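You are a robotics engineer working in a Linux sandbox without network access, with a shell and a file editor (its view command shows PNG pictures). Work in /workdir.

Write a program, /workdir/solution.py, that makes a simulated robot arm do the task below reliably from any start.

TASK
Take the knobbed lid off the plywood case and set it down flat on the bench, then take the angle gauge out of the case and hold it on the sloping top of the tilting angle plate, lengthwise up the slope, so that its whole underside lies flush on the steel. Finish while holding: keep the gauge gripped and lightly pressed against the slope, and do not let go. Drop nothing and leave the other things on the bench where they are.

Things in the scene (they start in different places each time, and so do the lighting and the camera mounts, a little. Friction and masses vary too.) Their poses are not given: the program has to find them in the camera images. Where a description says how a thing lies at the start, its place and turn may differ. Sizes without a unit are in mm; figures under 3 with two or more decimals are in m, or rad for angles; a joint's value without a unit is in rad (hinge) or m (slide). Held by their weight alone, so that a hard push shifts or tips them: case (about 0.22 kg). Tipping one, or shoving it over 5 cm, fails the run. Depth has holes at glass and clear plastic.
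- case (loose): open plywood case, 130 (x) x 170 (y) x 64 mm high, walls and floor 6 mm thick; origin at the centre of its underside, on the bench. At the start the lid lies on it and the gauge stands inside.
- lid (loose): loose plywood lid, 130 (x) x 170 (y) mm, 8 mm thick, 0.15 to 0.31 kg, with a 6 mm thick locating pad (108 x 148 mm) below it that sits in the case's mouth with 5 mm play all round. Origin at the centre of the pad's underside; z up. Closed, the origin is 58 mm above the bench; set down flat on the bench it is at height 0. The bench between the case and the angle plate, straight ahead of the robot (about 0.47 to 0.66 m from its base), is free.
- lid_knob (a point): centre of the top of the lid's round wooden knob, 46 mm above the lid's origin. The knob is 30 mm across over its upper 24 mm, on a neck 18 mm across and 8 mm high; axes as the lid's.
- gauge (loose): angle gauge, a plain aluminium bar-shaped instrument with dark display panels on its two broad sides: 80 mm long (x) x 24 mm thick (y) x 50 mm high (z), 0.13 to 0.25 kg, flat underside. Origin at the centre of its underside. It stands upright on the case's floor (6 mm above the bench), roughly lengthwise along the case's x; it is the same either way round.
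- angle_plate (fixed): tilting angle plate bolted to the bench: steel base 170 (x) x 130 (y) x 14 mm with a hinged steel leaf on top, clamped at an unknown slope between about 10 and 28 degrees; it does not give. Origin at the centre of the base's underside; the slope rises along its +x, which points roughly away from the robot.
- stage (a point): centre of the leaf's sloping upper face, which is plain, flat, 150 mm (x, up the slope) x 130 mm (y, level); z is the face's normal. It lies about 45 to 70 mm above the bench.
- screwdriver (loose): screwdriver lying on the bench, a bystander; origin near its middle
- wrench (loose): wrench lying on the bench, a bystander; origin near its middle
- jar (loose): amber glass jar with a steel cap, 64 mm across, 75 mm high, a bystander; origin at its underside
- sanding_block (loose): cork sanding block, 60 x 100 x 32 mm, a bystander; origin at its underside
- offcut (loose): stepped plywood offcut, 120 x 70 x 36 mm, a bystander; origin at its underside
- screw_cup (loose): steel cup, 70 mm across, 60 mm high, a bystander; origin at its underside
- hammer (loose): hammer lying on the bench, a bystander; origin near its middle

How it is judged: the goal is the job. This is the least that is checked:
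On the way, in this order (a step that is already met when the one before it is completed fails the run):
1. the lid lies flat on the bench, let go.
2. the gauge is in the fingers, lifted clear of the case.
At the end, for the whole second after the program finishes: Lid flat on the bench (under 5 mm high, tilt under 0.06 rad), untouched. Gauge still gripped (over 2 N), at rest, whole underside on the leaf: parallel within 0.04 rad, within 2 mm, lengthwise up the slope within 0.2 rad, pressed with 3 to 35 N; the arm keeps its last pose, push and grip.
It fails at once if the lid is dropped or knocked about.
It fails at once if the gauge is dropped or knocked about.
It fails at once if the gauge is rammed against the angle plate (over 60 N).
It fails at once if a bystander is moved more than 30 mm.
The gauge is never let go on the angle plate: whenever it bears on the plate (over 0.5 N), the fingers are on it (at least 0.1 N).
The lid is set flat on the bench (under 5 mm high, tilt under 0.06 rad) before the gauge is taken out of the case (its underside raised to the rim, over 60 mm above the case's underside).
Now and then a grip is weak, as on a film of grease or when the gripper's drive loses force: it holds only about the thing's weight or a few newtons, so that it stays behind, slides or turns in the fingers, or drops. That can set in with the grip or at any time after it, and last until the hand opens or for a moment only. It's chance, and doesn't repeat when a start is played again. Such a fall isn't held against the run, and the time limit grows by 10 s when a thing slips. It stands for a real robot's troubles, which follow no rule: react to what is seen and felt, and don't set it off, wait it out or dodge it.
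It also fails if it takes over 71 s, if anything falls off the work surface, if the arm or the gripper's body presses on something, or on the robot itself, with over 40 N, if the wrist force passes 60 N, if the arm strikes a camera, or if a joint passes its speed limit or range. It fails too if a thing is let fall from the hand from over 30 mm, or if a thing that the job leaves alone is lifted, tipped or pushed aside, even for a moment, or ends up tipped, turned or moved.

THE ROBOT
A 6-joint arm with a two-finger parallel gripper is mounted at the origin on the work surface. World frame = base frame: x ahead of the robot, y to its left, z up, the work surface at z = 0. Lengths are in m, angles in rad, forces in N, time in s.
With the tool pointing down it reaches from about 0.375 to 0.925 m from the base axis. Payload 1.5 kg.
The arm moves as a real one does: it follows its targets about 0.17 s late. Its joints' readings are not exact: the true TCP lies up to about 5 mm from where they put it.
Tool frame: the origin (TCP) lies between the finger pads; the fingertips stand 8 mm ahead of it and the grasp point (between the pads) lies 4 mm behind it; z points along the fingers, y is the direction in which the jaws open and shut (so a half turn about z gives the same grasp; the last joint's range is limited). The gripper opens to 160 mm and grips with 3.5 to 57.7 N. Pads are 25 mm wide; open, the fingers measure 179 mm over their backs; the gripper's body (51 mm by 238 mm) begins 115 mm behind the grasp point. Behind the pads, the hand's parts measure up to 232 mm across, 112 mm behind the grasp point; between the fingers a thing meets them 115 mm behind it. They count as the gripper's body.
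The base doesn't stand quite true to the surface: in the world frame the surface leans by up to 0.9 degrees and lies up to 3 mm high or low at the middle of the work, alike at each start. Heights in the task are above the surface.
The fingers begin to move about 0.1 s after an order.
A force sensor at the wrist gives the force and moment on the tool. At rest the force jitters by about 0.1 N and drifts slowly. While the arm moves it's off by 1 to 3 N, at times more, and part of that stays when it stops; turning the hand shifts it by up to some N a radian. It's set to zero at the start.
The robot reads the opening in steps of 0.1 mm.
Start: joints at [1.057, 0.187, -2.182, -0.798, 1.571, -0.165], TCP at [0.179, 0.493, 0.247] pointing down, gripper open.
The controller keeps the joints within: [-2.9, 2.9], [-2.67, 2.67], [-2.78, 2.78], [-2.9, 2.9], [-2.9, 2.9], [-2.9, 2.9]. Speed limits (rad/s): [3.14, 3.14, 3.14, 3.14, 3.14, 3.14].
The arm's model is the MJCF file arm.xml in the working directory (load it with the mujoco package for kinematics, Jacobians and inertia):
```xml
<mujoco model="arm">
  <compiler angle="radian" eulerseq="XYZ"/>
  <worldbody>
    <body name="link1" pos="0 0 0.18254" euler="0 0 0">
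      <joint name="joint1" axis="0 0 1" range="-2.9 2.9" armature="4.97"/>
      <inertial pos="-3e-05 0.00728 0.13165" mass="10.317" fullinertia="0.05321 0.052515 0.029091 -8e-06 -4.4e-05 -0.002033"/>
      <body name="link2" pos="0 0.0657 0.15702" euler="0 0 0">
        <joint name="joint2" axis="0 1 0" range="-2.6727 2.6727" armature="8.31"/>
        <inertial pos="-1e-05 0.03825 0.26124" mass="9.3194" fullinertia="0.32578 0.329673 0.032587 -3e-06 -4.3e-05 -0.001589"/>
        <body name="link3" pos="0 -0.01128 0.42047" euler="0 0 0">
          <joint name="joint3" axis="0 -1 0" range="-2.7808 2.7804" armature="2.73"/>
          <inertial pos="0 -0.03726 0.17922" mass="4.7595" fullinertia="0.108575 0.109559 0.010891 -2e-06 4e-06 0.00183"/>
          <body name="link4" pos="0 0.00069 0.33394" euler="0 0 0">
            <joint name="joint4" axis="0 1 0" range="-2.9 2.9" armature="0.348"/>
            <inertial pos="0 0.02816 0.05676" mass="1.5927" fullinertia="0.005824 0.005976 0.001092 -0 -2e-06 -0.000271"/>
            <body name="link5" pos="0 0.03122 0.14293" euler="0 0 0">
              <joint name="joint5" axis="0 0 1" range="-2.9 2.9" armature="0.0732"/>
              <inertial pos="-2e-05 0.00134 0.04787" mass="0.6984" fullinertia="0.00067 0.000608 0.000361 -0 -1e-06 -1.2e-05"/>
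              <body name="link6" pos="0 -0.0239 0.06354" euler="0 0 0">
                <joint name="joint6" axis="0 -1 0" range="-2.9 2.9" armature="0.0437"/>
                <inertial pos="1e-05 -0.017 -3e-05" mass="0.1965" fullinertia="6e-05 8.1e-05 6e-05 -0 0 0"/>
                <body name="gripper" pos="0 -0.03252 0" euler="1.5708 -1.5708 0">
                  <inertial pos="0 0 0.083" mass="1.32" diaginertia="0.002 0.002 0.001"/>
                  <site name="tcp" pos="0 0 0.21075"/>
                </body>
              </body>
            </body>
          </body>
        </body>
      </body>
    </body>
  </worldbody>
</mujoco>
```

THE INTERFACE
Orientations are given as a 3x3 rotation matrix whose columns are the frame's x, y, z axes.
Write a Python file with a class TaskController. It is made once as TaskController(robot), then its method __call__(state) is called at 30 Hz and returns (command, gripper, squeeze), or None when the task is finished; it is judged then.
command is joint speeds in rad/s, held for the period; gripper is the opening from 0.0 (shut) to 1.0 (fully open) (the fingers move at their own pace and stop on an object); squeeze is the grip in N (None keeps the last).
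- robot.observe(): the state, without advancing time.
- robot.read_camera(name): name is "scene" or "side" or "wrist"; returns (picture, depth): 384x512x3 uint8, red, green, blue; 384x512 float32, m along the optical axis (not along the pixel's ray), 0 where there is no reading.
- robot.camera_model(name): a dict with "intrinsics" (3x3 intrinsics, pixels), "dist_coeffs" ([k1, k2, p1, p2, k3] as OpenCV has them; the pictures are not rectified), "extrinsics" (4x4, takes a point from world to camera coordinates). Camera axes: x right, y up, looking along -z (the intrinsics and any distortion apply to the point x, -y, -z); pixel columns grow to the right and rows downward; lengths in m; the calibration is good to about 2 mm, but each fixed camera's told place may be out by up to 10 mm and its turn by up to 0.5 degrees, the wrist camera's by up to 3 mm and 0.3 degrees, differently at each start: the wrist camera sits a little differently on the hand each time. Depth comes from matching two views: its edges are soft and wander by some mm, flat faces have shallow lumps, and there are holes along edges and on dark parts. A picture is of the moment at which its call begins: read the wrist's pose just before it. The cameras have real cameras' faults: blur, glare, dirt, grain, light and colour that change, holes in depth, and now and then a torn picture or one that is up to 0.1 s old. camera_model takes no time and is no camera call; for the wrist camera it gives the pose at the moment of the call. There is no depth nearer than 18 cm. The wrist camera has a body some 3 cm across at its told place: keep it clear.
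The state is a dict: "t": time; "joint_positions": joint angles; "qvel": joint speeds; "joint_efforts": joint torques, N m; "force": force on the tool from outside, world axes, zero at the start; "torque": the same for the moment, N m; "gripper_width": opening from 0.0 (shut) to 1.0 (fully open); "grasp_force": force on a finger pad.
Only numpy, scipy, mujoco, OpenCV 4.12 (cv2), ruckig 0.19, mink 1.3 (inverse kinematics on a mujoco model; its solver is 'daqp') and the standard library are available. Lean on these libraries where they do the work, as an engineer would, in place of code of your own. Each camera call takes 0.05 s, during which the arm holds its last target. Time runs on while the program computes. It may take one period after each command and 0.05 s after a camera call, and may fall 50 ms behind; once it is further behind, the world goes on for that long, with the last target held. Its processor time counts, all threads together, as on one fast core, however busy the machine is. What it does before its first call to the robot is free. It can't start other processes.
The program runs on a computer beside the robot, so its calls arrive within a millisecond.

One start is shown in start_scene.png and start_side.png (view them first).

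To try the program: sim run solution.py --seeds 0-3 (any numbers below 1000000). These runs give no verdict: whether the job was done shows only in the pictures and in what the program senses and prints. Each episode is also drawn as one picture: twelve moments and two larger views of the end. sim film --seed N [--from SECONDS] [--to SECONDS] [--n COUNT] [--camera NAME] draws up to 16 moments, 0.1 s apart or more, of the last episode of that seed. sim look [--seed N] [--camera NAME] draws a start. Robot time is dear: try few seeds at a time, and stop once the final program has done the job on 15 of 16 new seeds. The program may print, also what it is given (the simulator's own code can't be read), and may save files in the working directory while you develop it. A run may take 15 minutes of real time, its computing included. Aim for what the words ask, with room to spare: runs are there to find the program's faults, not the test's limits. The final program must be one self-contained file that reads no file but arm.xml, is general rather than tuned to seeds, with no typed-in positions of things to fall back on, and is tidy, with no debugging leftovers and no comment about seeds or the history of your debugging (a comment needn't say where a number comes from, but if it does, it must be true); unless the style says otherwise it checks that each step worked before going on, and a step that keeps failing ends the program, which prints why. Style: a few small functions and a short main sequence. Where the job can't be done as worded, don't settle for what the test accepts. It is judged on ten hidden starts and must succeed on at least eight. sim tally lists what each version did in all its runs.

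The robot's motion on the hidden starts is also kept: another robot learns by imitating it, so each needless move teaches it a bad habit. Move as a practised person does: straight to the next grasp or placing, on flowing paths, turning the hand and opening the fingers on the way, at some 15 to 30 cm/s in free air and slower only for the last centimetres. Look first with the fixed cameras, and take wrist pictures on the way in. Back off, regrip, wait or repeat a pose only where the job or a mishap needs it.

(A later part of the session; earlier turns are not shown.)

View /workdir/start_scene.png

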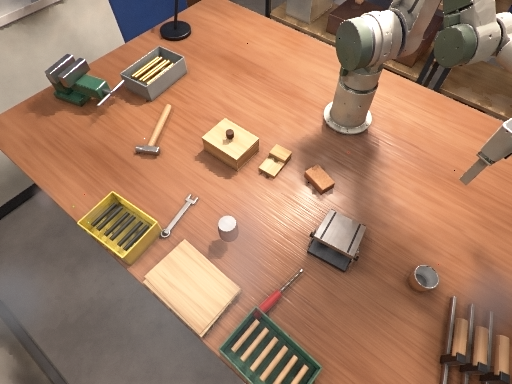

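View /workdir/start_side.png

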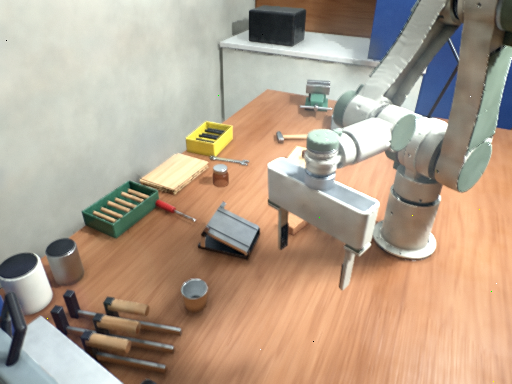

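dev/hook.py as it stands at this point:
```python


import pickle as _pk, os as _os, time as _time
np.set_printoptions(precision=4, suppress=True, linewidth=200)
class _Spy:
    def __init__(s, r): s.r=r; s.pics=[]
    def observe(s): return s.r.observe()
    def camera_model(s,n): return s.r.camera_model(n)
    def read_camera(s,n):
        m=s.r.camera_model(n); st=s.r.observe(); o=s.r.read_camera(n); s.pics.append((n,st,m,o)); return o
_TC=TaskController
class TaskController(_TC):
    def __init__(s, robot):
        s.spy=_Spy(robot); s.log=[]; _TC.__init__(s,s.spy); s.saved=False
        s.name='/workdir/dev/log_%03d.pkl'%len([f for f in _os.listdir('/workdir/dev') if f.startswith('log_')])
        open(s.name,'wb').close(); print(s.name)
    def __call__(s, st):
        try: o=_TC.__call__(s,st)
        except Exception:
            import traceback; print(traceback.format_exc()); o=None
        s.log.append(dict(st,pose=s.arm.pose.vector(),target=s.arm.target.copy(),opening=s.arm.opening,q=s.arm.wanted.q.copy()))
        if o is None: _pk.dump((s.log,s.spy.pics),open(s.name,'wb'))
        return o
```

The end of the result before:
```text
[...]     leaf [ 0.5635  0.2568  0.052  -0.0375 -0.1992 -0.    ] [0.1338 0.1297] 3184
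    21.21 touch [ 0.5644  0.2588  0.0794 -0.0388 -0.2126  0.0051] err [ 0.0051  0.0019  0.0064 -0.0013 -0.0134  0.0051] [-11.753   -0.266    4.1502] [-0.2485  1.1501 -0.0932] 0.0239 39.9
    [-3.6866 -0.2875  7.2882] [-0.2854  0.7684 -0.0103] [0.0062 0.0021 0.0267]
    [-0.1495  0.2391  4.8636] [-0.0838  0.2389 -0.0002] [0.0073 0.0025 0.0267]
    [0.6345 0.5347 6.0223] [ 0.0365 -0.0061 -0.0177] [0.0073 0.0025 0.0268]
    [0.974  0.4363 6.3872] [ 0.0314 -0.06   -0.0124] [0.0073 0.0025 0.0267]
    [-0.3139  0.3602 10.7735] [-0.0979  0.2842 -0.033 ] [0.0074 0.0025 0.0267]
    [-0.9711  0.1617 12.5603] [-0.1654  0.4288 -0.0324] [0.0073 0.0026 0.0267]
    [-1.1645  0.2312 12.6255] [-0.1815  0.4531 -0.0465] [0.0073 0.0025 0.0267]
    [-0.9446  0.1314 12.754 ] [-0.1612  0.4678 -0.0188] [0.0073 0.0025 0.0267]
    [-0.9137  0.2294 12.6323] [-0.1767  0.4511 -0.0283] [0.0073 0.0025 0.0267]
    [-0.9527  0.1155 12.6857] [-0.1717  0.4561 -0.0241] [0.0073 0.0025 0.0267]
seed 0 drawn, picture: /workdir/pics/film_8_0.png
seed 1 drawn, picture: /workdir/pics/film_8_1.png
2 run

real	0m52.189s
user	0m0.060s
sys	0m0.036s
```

```bash
cd /workdir; cat > dev/pics.py <<'E'
import sys,pickle,numpy as np,cv2
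log,pics=pickle.load(open('dev/log_%03d.pkl'%int(sys.argv[1]),'rb'))
def cloud(dep,m):
    K=m['intrinsics'];T=np.linalg.inv(m['extrinsics'])
    v,u=np.mgrid[:384,:512]
    P=np.stack([(u-K[0,2])/K[0,0]*dep,-(v-K[1,2])/K[1,1]*dep,-dep],-1)
    return P@T[:3,:3].T+T[:3,3]
out=[]
for i in map(int,sys.argv[2:]):
    n,st,m,(im,dep)=pics[i];P=cloud(dep,m)
    h=cv2.applyColorMap(np.clip((P[...,2]+.01)/.14*255,0,255).astype(np.uint8),cv2.COLORMAP_TURBO);h[dep==0]=0
    im=im[...,::-1].copy();cv2.putText(im,'%d t=%.1f'%(i,st['t']),(5,20),0,.6,(0,255,0))
    out.append(np.hstack([im,h]))
if len(out)%2: out.append(out[0]*0)
cv2.imwrite('dev/a.png',np.vstack([np.hstack(out[i:i+2]) for i in range(0,len(out),2)]))
E
python dev/pics.py 0 1 4 6 7 8 11
python - <<'E'
import pickle,numpy as np
np.set_printoptions(precision=4,suppress=True,linewidth=200)
log,p=pickle.load(open('/workdir/dev/log_000.pkl','rb'))
for l in log[:8]+log[8::15]: print(round(l['t'],2),l['joint_positions']-l['q'],l['qvel'],l['force'],l['torque'],round(l['gripper_width']*160,1),round(l['grasp_force'],1))
print()
for l in log:
  if 4.3<l['t']<5.8 or 8.3<l['t']<9.4: print(round(l['t'],2),l['pose'][:3],l['force'],l['torque'],round(l['gripper_width']*160,1),round(l['grasp_force'],1))
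E
```

View /workdir/dev/a.png

View /workdir/pics/film_8_0.png

```text
0.0 [0. 0. 0. 0. 0. 0.] [ 0.0002  0.0003 -0.0016  0.0002 -0.0008  0.0003] [0. 0. 0.] [-0.0001 -0.0012  0.0007] 160.0 0.0
0.43 [ 0.0001 -0.0002 -0.      0.0001  0.      0.    ] [ 0.0001 -0.0003  0.0001  0.0002  0.0001 -0.0005] [-0.0988 -0.0632 -0.1063] [0.0012 0.0079 0.0081] 160.0 0.0
0.47 [ 0.0005 -0.0001  0.0001  0.0002  0.     -0.0003] [-0.0003  0.0002 -0.0003 -0.0002  0.0005  0.    ] [-0.1921 -0.0778  0.0298] [-0.0193 -0.0047 -0.0014] 160.0 0.0
0.5 [ 0.0013  0.      0.0006  0.0006 -0.     -0.001 ] [-0.0005  0.0004 -0.0004 -0.0004 -0.0008 -0.0009] [-0.0668 -0.1752 -0.0402] [-0.0082 -0.0008  0.0119] 160.0 0.0
0.53 [ 0.0031  0.0003  0.0016  0.0014 -0.     -0.0024] [ 0.0007 -0.0005  0.0003 -0.0011 -0.0006 -0.0001] [-0.1754  0.0383 -0.0247] [-0.0079  0.0189 -0.002 ] 160.0 0.0
0.57 [ 0.006   0.0006  0.0033  0.0027 -0.0001 -0.0048] [-0.0002  0.0003  0.0001  0.0004 -0.0011  0.0005] [-0.1154 -0.3658 -0.1638] [-0.0012  0.0113  0.0064] 157.6 0.0
0.6 [ 0.0103  0.0011  0.0056  0.0047 -0.0001 -0.0081] [-0.0012 -0.0012  0.0003  0.001   0.0032  0.0123] [-0.1726 -0.2246 -0.0396] [-0.0084  0.0203  0.0105] 153.1 0.0
0.63 [ 0.0159  0.0018  0.0088  0.0073 -0.     -0.0121] [-0.0143 -0.0028 -0.0048 -0.0134  0.0047  0.0259] [-0.6383  0.1528 -0.4723] [0.0092 0.0417 0.0114] 147.4 0.0
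0.67 [ 0.0224  0.0025  0.0126  0.0097 -0.0001 -0.0169] [-0.0389 -0.0054 -0.0027 -0.038   0.0007  0.0431] [-0.9212  0.2414 -0.2038] [-0.0112  0.0759  0.0068] 141.2 0.0
1.17 [ 0.1043 -0.0117  0.0357  0.0379 -0.0013 -0.0764] [-0.5443  0.0126 -0.1785 -0.2246  0.0037  0.3966] [ 2.2277 -0.846  -0.8327] [-0.0488 -0.0313 -0.0086] 70.1 0.0
1.67 [ 0.0977 -0.0412 -0.0053  0.0258 -0.0003 -0.0854] [-0.5329  0.1874  0.0077 -0.1749 -0.0016  0.4421] [ 5.5933 -3.6021  0.6808] [-0.1068 -0.1503 -0.0254] 70.0 0.0
2.17 [ 0.0486 -0.0338 -0.024   0.001   0.0006 -0.0627] [-0.3508  0.226   0.1881 -0.0429 -0.0075  0.4026] [ 5.8845 -6.5981 -0.5416] [-0.2784 -0.2258 -0.084 ] 70.0 0.0
2.77 [ 0.0014 -0.001   0.0074 -0.0056  0.0002 -0.0002] [-0.0031  0.0027  0.0036 -0.0006 -0.0005  0.003 ] [ 6.116  -6.7868 -0.0786] [-0.2504 -0.178  -0.103 ] 70.0 0.0
3.32 [ 0.0006 -0.0284  0.0166  0.03    0.0004  0.007 ] [ 0.0006  0.0554  0.0018 -0.0916 -0.0009 -0.022 ] [ 6.0018 -7.7147  0.353 ] [-0.2693 -0.1601 -0.0741] 70.0 0.0
3.82 [ 0.0009 -0.0638  0.0156  0.0684  0.0006  0.0146] [-0.0051  0.3461 -0.0387 -0.3961 -0.0035 -0.0754] [ 6.8948 -6.871   0.208 ] [-0.2555 -0.1704 -0.0921] 70.0 0.0
4.32 [ 0.     -0.0014  0.0091 -0.0031  0.0001  0.0007] [ 0.0003  0.0028 -0.0003 -0.0358 -0.0007 -0.0074] [ 6.0673 -6.6203  0.1212] [-0.2588 -0.1589 -0.0828] 70.0 0.0
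4.82 [ 0.0001 -0.0006  0.0082 -0.006  -0.002   0.    ] [-0.0038 -0.0005 -0.0007 -0.0005  0.0073 -0.0035] [ 5.6195 -7.2271  1.365 ] [-0.5453 -0.048  -0.0823] 29.3 40.0
5.32 [ 0.0001  0.0086  0.0078 -0.0158 -0.0018  0.    ] [ 0.0005 -0.0003 -0.0007 -0.0009 -0.0005  0.    ] [ 3.5438 -7.9552  5.0108] [-0.6966  0.4008 -0.094 ] 29.3 40.0
5.82 [ 0.003   0.012   0.0073 -0.0225  0.0002  0.0034] [ 0.0007 -0.1568  0.0228  0.1627  0.002  -0.0001] [ 6.2123 -6.8051 -0.6348] [-0.2445 -0.1627 -0.0718] 29.3 40.0
6.32 [ 0.0928  0.0082  0.0296  0.0094 -0.0012  0.1111] [-0.4459 -0.0456 -0.1261 -0.0791  0.0001 -0.5347] [ 4.6746 -6.6638 -1.0825] [-0.1461 -0.1354 -0.0871] 29.3 40.0
6.82 [ 0.0823 -0.0052 -0.008  -0.0157 -0.0021  0.1027] [-0.4976  0.0077  0.056   0.0303  0.0071 -0.5992] [ 6.1904 -6.964  -2.2952] [-0.262  -0.1538 -0.065 ] 29.3 40.0
7.32 [ 0.002  -0.0613  0.0122  0.0574 -0.0001  0.0033] [-0.0114  0.2872  0.0015 -0.2875  0.0064 -0.0377] [ 6.1471 -5.9843 -1.0559] [-0.2486 -0.1641 -0.0911] 29.3 40.0
7.82 [ 0.001  -0.0363  0.0051  0.032   0.0003 -0.0003] [-0.0007  0.3141  0.0183 -0.2693  0.0004 -0.0002] [ 6.0358 -5.3136 -2.6207] [-0.2227 -0.1652 -0.0519] 29.3 40.0
8.32 [ 0.0003 -0.0097  0.0072  0.0019  0.0003 -0.0002] [-0.0013  0.0501  0.0048 -0.0407  0.0001  0.0012] [ 5.782  -6.0271 -1.6246] [-0.222  -0.1511 -0.0721] 29.3 40.0
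8.82 [ 0.0002  0.0016  0.009  -0.0109  0.0004  0.    ] [-0.0016  0.0189  0.0104 -0.038   0.0031  0.0002] [ 2.7772 -5.3977  9.1559] [-0.0897  0.6099 -0.0861] 29.3 40.0
9.32 [ 0.0001  0.0005  0.0089 -0.006  -0.0001  0.0001] [-0.0001 -0.0038 -0.0023 -0.0015  0.0002  0.0001] [ 5.8593 -6.0287  0.1969] [-0.2192 -0.1566 -0.0686] 59.2 0.0
9.82 [ 0.0004  0.1086  0.0107 -0.1081 -0.0001  0.0006] [-0.0027 -0.4736 -0.0345  0.4333 -0.0012  0.0004] [ 6.1985 -5.9484 -1.3089] [-0.2324 -0.1745 -0.0749] 60.0 0.0
10.32 [-0.0345  0.0148  0.0122 -0.0215 -0.     -0.039 ] [ 0.0877 -0.1881  0.0028  0.1929  0.0011  0.1229] [ 5.8477 -7.5913  1.2666] [-0.3067 -0.1409 -0.0876] 60.0 0.0
10.82 [-0.099  -0.0032  0.0036 -0.0027  0.0019 -0.1199] [ 0.5183  0.0021 -0.0162 -0.0174 -0.005   0.6251] [ 5.4434 -8.0063 -0.0544] [-0.2464 -0.1682 -0.092 ] 60.0 0.0
11.32 [-0.0411 -0.008  -0.0108 -0.0142  0.0019 -0.0535] [ 0.3222  0.0531  0.1097  0.0563 -0.0042  0.385 ] [ 5.0474 -6.5714  0.3565] [-0.1724 -0.1422 -0.0676] 60.0 0.0
11.92 [-0.001  -0.0002  0.0076 -0.0058 -0.0001  0.    ] [0.0043 0.0002 0.0026 0.0012 0.001  0.001 ] [ 6.2646 -6.9677  0.3119] [-0.2606 -0.1622 -0.084 ] 60.0 0.0
12.47 [ 0.0075 -0.0427  0.0194  0.0451 -0.0006 -0.0096] [-0.005   0.1278 -0.0187 -0.1971  0.0035  0.0339] [ 5.835  -5.8927  1.5063] [-0.2271 -0.1681 -0.0762] 60.0 0.0
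12.97 [ 0.0018 -0.0288  0.01    0.0285 -0.0004 -0.0022] [-0.0154  0.1224 -0.0109 -0.1702  0.0026  0.023 ] [ 6.1556 -7.575   0.3562] [-0.2706 -0.1486 -0.1085] 60.0 0.0
13.47 [ 0.0003 -0.0391  0.0026  0.0308 -0.      0.0001] [-0.0015  0.3154  0.0343 -0.2659 -0.      0.0003] [ 5.454  -6.8249  0.4702] [-0.2642 -0.1545 -0.0798] 60.0 0.0
13.97 [ 0.0002 -0.0015  0.0081 -0.0057  0.0001  0.0001] [ 0.0001  0.0043 -0.0003  0.0005  0.0008  0.001 ] [ 5.7328 -7.2076  0.5231] [-0.2519 -0.148  -0.073 ] 53.1 0.0
14.47 [ 0.0002 -0.0004  0.0081 -0.0066  0.0002  0.0001] [-0.0025 -0.0001 -0.0008 -0.0028  0.0055 -0.0008] [ 4.6742 -7.5226  3.5953] [-0.4001  0.1524 -0.1006] 23.9 39.9
14.97 [ 0.      0.0822  0.0149 -0.075   0.0004  0.    ] [-0.0023 -0.2881 -0.0371  0.2397 -0.0032  0.0002] [ 5.4167 -7.1362 -3.069 ] [-0.2595 -0.1418 -0.0733] 23.9 39.9
15.52 [ 0.0013  0.0238  0.0022 -0.0403  0.0006  0.0015] [ 0.0005 -0.2361  0.0382  0.2524  0.0051  0.0002] [ 5.4932 -7.2066 -0.0935] [-0.2467 -0.1893 -0.0944] 23.9 39.9
16.02 [ 0.0868 -0.0064  0.0849  0.1216  0.0067  0.1137] [-0.387   0.0026 -0.3721 -0.5752 -0.0445 -0.5193] [ 5.519  -6.4084 -1.8794] [-0.1398 -0.1086 -0.0887] 23.9 39.9
16.52 [ 0.1193 -0.0462  0.0521  0.1304 -0.0313  0.1481] [-0.617   0.2209 -0.2631 -0.7418  0.1289 -0.7723] [ 5.5118 -4.9632 -0.1453] [-0.205   0.124  -0.1244] 23.9 39.9
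17.02 [ 0.1242 -0.037  -0.0057  0.0406 -0.0667  0.1457] [-0.6664  0.2171  0.0139 -0.3256  0.3168 -0.7783] [ 5.6925 -5.9054  0.91  ] [-0.1967  0.2964 -0.1128] 23.9 39.9
17.52 [ 0.0742 -0.0106 -0.0385 -0.0462 -0.0595  0.0918] [-0.5007  0.0788  0.2802  0.2067  0.3318 -0.5792] [ 5.6458 -4.4085 -0.704 ] [-0.2955  0.5472 -0.1904] 23.9 39.9
18.12 [ 0.0018 -0.0002  0.0071 -0.0063 -0.001   0.0005] [-0.0024  0.0001  0.0052  0.0051  0.0067 -0.006 ] [ 5.2932 -4.7623  1.3075] [-0.2391  0.6289 -0.1397] 23.9 39.9
18.67 [-0.0059 -0.0129 -0.0034 -0.0017  0.0022 -0.0074] [ 0.0015  0.0125  0.0124 -0.0004  0.0017  0.0005] [ 4.8269 -4.9554  1.3301] [-0.2142  0.6502 -0.1386] 23.9 39.9
19.17 [-0.0111 -0.0224 -0.0176 -0.0018  0.0051 -0.0144] [ 0.1021  0.2099  0.2194 -0.0278 -0.0367  0.112 ] [ 5.4383 -5.3253  1.201 ] [-0.2247  0.6176 -0.1514] 23.9 39.9
19.67 [-0.0021 -0.0087  0.0029 -0.002   0.0006 -0.0018] [ 0.0104  0.0465  0.0277 -0.0192 -0.0039  0.0106] [ 4.8509 -4.7219  1.1002] [-0.21    0.6412 -0.1438] 23.9 39.9
20.17 [-0.0001  0.0004  0.0095 -0.0092  0.0005  0.0002] [ 0.0003 -0.0037  0.0017  0.0111 -0.0015 -0.0002] [ 1.235  -5.3846  8.0528] [-0.1295  0.5398 -0.0849] 23.9 39.9
20.67 [-0.0005 -0.0018  0.0085 -0.0073  0.0005  0.    ] [ 0.0017 -0.0006  0.0003 -0.0006 -0.0037  0.0003] [ 2.0731 -6.0868  9.0031] [-0.3005  0.2387 -0.2286] 23.9 39.9
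21.17 [-0.0007 -0.0025  0.0078 -0.0075  0.0004 -0.0001] [-0.0003  0.0005  0.0003 -0.0011 -0.0007  0.0003] [-0.3022 -6.0992 11.8291] [-0.1916  0.3603 -0.182 ] 23.9 39.9
21.67 [-0.0006 -0.0024  0.0078 -0.0076  0.0004 -0.    ] [-0.0001 -0.      0.0007 -0.0004  0.0008  0.0003] [-0.4479 -6.0512 12.0997] [-0.1831  0.4138 -0.1472] 23.9 39.9

4.32 [0.5025 0.2554 0.0931] [ 6.0673 -6.6203  0.1212] [-0.2588 -0.1589 -0.0828] 70.0 0.0
4.35 [0.5028 0.2555 0.0934] [ 5.9927 -7.0338  0.1113] [-0.2697 -0.1555 -0.0543] 70.0 0.0
4.38 [0.5029 0.2555 0.0935] [ 5.7951 -6.8062  0.2201] [-0.2474 -0.1671 -0.0738] 70.0 0.0
4.42 [0.5029 0.2556 0.0936] [ 5.9839 -6.589   0.267 ] [-0.2477 -0.1554 -0.0739] 70.0 0.0
4.45 [0.5028 0.2556 0.0935] [ 5.9717 -6.6385  0.0238] [-0.2535 -0.1576 -0.0863] 70.0 0.0
4.48 [0.5028 0.2555 0.0935] [ 5.8113 -6.7313  0.0143] [-0.2542 -0.1464 -0.0947] 70.0 0.0
4.52 [0.5027 0.2555 0.0934] [ 5.7818 -6.8406  0.0114] [-0.2657 -0.1474 -0.0992] 67.6 0.0
4.55 [0.5027 0.2555 0.0934] [ 6.0173 -6.6119  0.2968] [-0.2451 -0.1437 -0.0761] 63.1 0.0
4.58 [0.5026 0.2555 0.0933] [ 6.0748 -6.7585  0.1491] [-0.2677 -0.1648 -0.0699] 57.4 0.0
4.62 [0.5026 0.2554 0.0933] [ 5.7959 -7.0557  0.0528] [-0.2517 -0.1336 -0.0755] 51.2 0.0
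4.65 [0.5026 0.2554 0.0932] [ 6.0656 -6.6934  0.0992] [-0.2628 -0.1516 -0.0897] 44.7 0.0
4.68 [0.5025 0.2554 0.093 ] [ 5.6222 -7.0452  0.4749] [-0.2443 -0.13   -0.0887] 38.1 0.0
4.72 [0.5026 0.2548 0.0929] [ 5.8547 -9.1974  0.7463] [-0.6889 -0.1552 -0.0993] 31.3 0.6
4.75 [0.5026 0.2549 0.0929] [ 5.5661 -7.1308  1.3863] [-0.4314 -0.0381 -0.0693] 29.3 40.0
4.78 [0.5026 0.2549 0.0929] [ 6.1383 -7.1199  0.4538] [-0.4864 -0.2239 -0.0854] 29.3 40.0
4.82 [0.5026 0.2549 0.0929] [ 5.6195 -7.2271  1.365 ] [-0.5453 -0.048  -0.0823] 29.3 40.0
4.85 [0.5026 0.2549 0.0929] [ 5.0905 -7.4537  2.2956] [-0.5362  0.0863 -0.0866] 29.3 40.0
4.88 [0.5026 0.2549 0.0929] [ 4.9191 -7.4058  2.4136] [-0.5607  0.0842 -0.0905] 29.3 40.0
4.92 [0.5026 0.2549 0.0929] [ 5.0763 -7.3711  2.77  ] [-0.6008  0.1055 -0.0996] 29.3 40.0
4.95 [0.5026 0.2549 0.0929] [ 4.6933 -7.3747  3.0605] [-0.6077  0.192  -0.0905] 29.3 40.0
4.98 [0.5026 0.2549 0.0929] [ 4.4663 -7.5018  3.2623] [-0.6015  0.2345 -0.0983] 29.3 40.0
5.02 [0.5026 0.2549 0.0929] [ 4.216  -7.7848  3.7181] [-0.639   0.2669 -0.097 ] 29.3 40.0
5.05 [0.5026 0.2549 0.0929] [ 3.8837 -7.7267  4.0628] [-0.6515  0.3159 -0.0968] 29.3 40.0
5.08 [0.5026 0.2549 0.0929] [ 3.9305 -7.8003  4.3267] [-0.6882  0.3488 -0.0817] 29.3 40.0
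5.12 [0.5026 0.2549 0.0929] [ 4.0118 -7.7153  4.1232] [-0.6582  0.2985 -0.0851] 29.3 40.0
5.15 [0.5026 0.2549 0.0929] [ 3.9048 -7.6691  4.0743] [-0.6584  0.3089 -0.0731] 29.3 40.0
5.18 [0.5027 0.2549 0.0929] [ 4.1794 -7.564   4.212 ] [-0.6543  0.3155 -0.076 ] 29.3 40.0
5.22 [0.5026 0.2549 0.0929] [ 3.8298 -7.9439  4.8353] [-0.6768  0.3646 -0.0968] 29.3 40.0
5.25 [0.5026 0.2549 0.0929] [ 3.5247 -8.1495  4.9174] [-0.6838  0.4069 -0.0938] 29.3 40.0
5.28 [0.5026 0.2549 0.0929] [ 3.8196 -7.8495  4.8524] [-0.6866  0.4209 -0.0897] 29.3 40.0
5.32 [0.5026 0.255  0.0929] [ 3.5438 -7.9552  5.0108] [-0.6966  0.4008 -0.094 ] 29.3 40.0
5.35 [0.5026 0.2549 0.0929] [ 3.9004 -7.6133  5.1208] [-0.6722  0.3794 -0.0761] 29.3 40.0
5.38 [0.5027 0.2549 0.0929] [ 6.4813 -6.8757  1.429 ] [-0.4718 -0.2725 -0.0797] 29.3 40.0
5.42 [0.5024 0.2549 0.093 ] [ 7.1869 -6.3386 -0.8944] [-0.3502 -0.3915 -0.0336] 29.3 40.0
5.45 [0.5015 0.2548 0.0931] [ 6.2215 -6.9106 -1.9162] [-0.2738 -0.243  -0.0699] 29.3 40.0
5.48 [0.5004 0.2547 0.0936] [ 5.2154 -7.2578 -3.3465] [-0.2668 -0.0639 -0.0739] 29.3 40.0
5.52 [0.4998 0.2547 0.0951] [ 4.829  -7.1382 -3.181 ] [-0.241  -0.0837 -0.0888] 29.3 40.0
5.55 [0.4999 0.2546 0.0976] [ 5.7885 -6.4773 -2.2502] [-0.2381 -0.1548 -0.0988] 29.3 40.0
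5.58 [0.5002 0.2545 0.1008] [ 5.8029 -7.1016 -1.9489] [-0.2887 -0.1939 -0.0835] 29.3 40.0
5.62 [0.5004 0.2546 0.1044] [ 5.6008 -6.5374 -1.9716] [-0.2875 -0.1593 -0.0833] 29.3 40.0
5.65 [0.5005 0.2549 0.108 ] [ 5.207  -6.5756 -1.7011] [-0.2351 -0.1445 -0.0863] 29.3 40.0
5.68 [0.5009 0.255  0.1118] [ 6.2695 -6.1369 -1.1459] [-0.2344 -0.1386 -0.0995] 29.3 40.0
5.72 [0.5014 0.2551 0.1156] [ 6.2601 -7.6941 -1.1117] [-0.2684 -0.1675 -0.0878] 29.3 40.0
5.75 [0.5019 0.2552 0.1191] [ 6.3238 -7.4272 -0.9092] [-0.2719 -0.1966 -0.0822] 29.3 40.0
5.78 [0.5022 0.2554 0.1221] [ 6.335  -7.5544 -0.5381] [-0.2543 -0.1993 -0.083 ] 29.3 40.0
8.32 [0.5562 0.0039 0.0431] [ 5.782  -6.0271 -1.6246] [-0.222  -0.1511 -0.0721] 29.3 40.0
8.35 [0.5561 0.0039 0.0425] [ 5.5155 -6.4473 -1.2802] [-0.2273 -0.1662 -0.0574] 29.3 40.0
8.38 [0.5561 0.0038 0.0419] [ 5.6308 -6.0455 -1.551 ] [-0.2196 -0.162  -0.0715] 29.3 40.0
8.42 [0.5561 0.0038 0.0413] [ 5.7668 -6.0065 -1.6396] [-0.2312 -0.1561 -0.0764] 29.3 40.0
8.45 [0.556  0.0038 0.0408] [ 5.6115 -5.9492 -1.4752] [-0.2358 -0.1751 -0.096 ] 29.3 40.0
8.48 [0.556  0.0038 0.0402] [ 5.8773 -6.1272 -1.5448] [-0.2175 -0.156  -0.085 ] 29.3 40.0
8.52 [0.556  0.0039 0.0396] [ 5.7051 -5.7955 -1.9105] [-0.212  -0.1621 -0.0704] 29.3 40.0
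8.55 [0.556  0.0038 0.0391] [ 5.8749 -6.0667 -1.9352] [-0.2204 -0.1676 -0.0653] 29.3 40.0
8.58 [0.5559 0.0038 0.0386] [ 5.9306 -5.7824 -2.0245] [-0.229  -0.1727 -0.0641] 29.3 40.0
8.62 [0.5559 0.0038 0.038 ] [ 5.8304 -6.5707 -1.9157] [-0.202  -0.1644 -0.0624] 29.3 40.0
8.65 [0.5559 0.0038 0.0375] [ 5.9097 -6.6324 -2.1265] [-0.238  -0.1611 -0.0637] 29.3 40.0
8.68 [0.5559 0.0038 0.037 ] [ 5.8089 -6.1813 -2.041 ] [-0.2206 -0.1515 -0.0836] 29.3 40.0
8.72 [0.5559 0.0038 0.0365] [ 5.9516 -6.1391 -1.4293] [-0.2357 -0.1605 -0.0814] 29.3 40.0
8.75 [0.5562 0.0038 0.0363] [ 4.3391 -5.7255  3.8822] [-0.1298  0.2587 -0.0797] 29.3 40.0
8.78 [0.5567 0.0037 0.0363] [ 4.6511 -5.7213  4.4567] [-0.1331  0.3104 -0.0551] 29.3 40.0
8.82 [0.5573 0.0037 0.0363] [ 2.7772 -5.3977  9.1559] [-0.0897  0.6099 -0.0861] 29.3 40.0
8.85 [0.5574 0.0037 0.0363] [ 3.9631 -5.4978  6.8836] [-0.0808  0.346  -0.0685] 29.3 40.0
8.88 [0.5574 0.0037 0.0363] [ 4.0975 -5.7346  5.9778] [-0.0912  0.3044 -0.0825] 29.3 40.0
8.92 [0.5574 0.0037 0.0363] [ 4.6786 -5.7803  5.1138] [-0.1285  0.1294 -0.0804] 29.3 40.0
8.95 [0.5573 0.0037 0.0363] [ 5.5546 -5.732   2.893 ] [-0.1735 -0.1082 -0.0786] 29.3 40.0
8.98 [0.5573 0.0037 0.0363] [ 6.466  -5.9897  2.3356] [-0.1761 -0.3106 -0.0681] 29.3 40.0
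9.02 [0.5573 0.0037 0.0363] [ 6.96   -5.9192  1.9472] [-0.2009 -0.3753 -0.0702] 29.3 40.0
9.05 [0.5572 0.0037 0.0363] [ 6.6835 -6.2165  2.0755] [-0.1974 -0.3653 -0.0669] 29.3 40.0
9.08 [0.5569 0.0036 0.0361] [ 5.602  -6.5396  0.6665] [-0.2487 -0.1731 -0.0786] 31.6 0.0
9.12 [0.5562 0.0037 0.0357] [ 5.3256 -6.1842  0.1706] [-0.1968 -0.1168 -0.0756] 36.2 0.0
9.15 [0.556  0.0037 0.0354] [ 5.5605 -6.0424 -0.2533] [-0.2212 -0.0931 -0.0782] 41.8 0.0
9.18 [0.5561 0.0037 0.0355] [ 5.8397 -5.9973  0.2249] [-0.21   -0.155  -0.0759] 48.0 0.0
9.22 [0.5563 0.0037 0.0357] [ 6.0027 -6.3807  0.5439] [-0.2131 -0.1691 -0.0799] 53.8 0.0
9.25 [0.5563 0.0037 0.0358] [ 5.8578 -6.0381  0.5724] [-0.2249 -0.1708 -0.0709] 57.0 0.0
9.28 [0.5562 0.0037 0.0358] [ 5.8716 -5.9843  0.2498] [-0.218  -0.1437 -0.0771] 58.5 0.0
9.32 [0.5562 0.0037 0.0358] [ 5.8593 -6.0287  0.1969] [-0.2192 -0.1566 -0.0686] 59.2 0.0
9.35 [0.5562 0.0037 0.0359] [ 6.0721 -6.0697  0.3639] [-0.2241 -0.1651 -0.0691] 59.6 0.0
9.38 [0.5561 0.0037 0.0359] [ 6.0868 -5.8628  0.2752] [-0.225  -0.1552 -0.0829] 59.8 0.0
```

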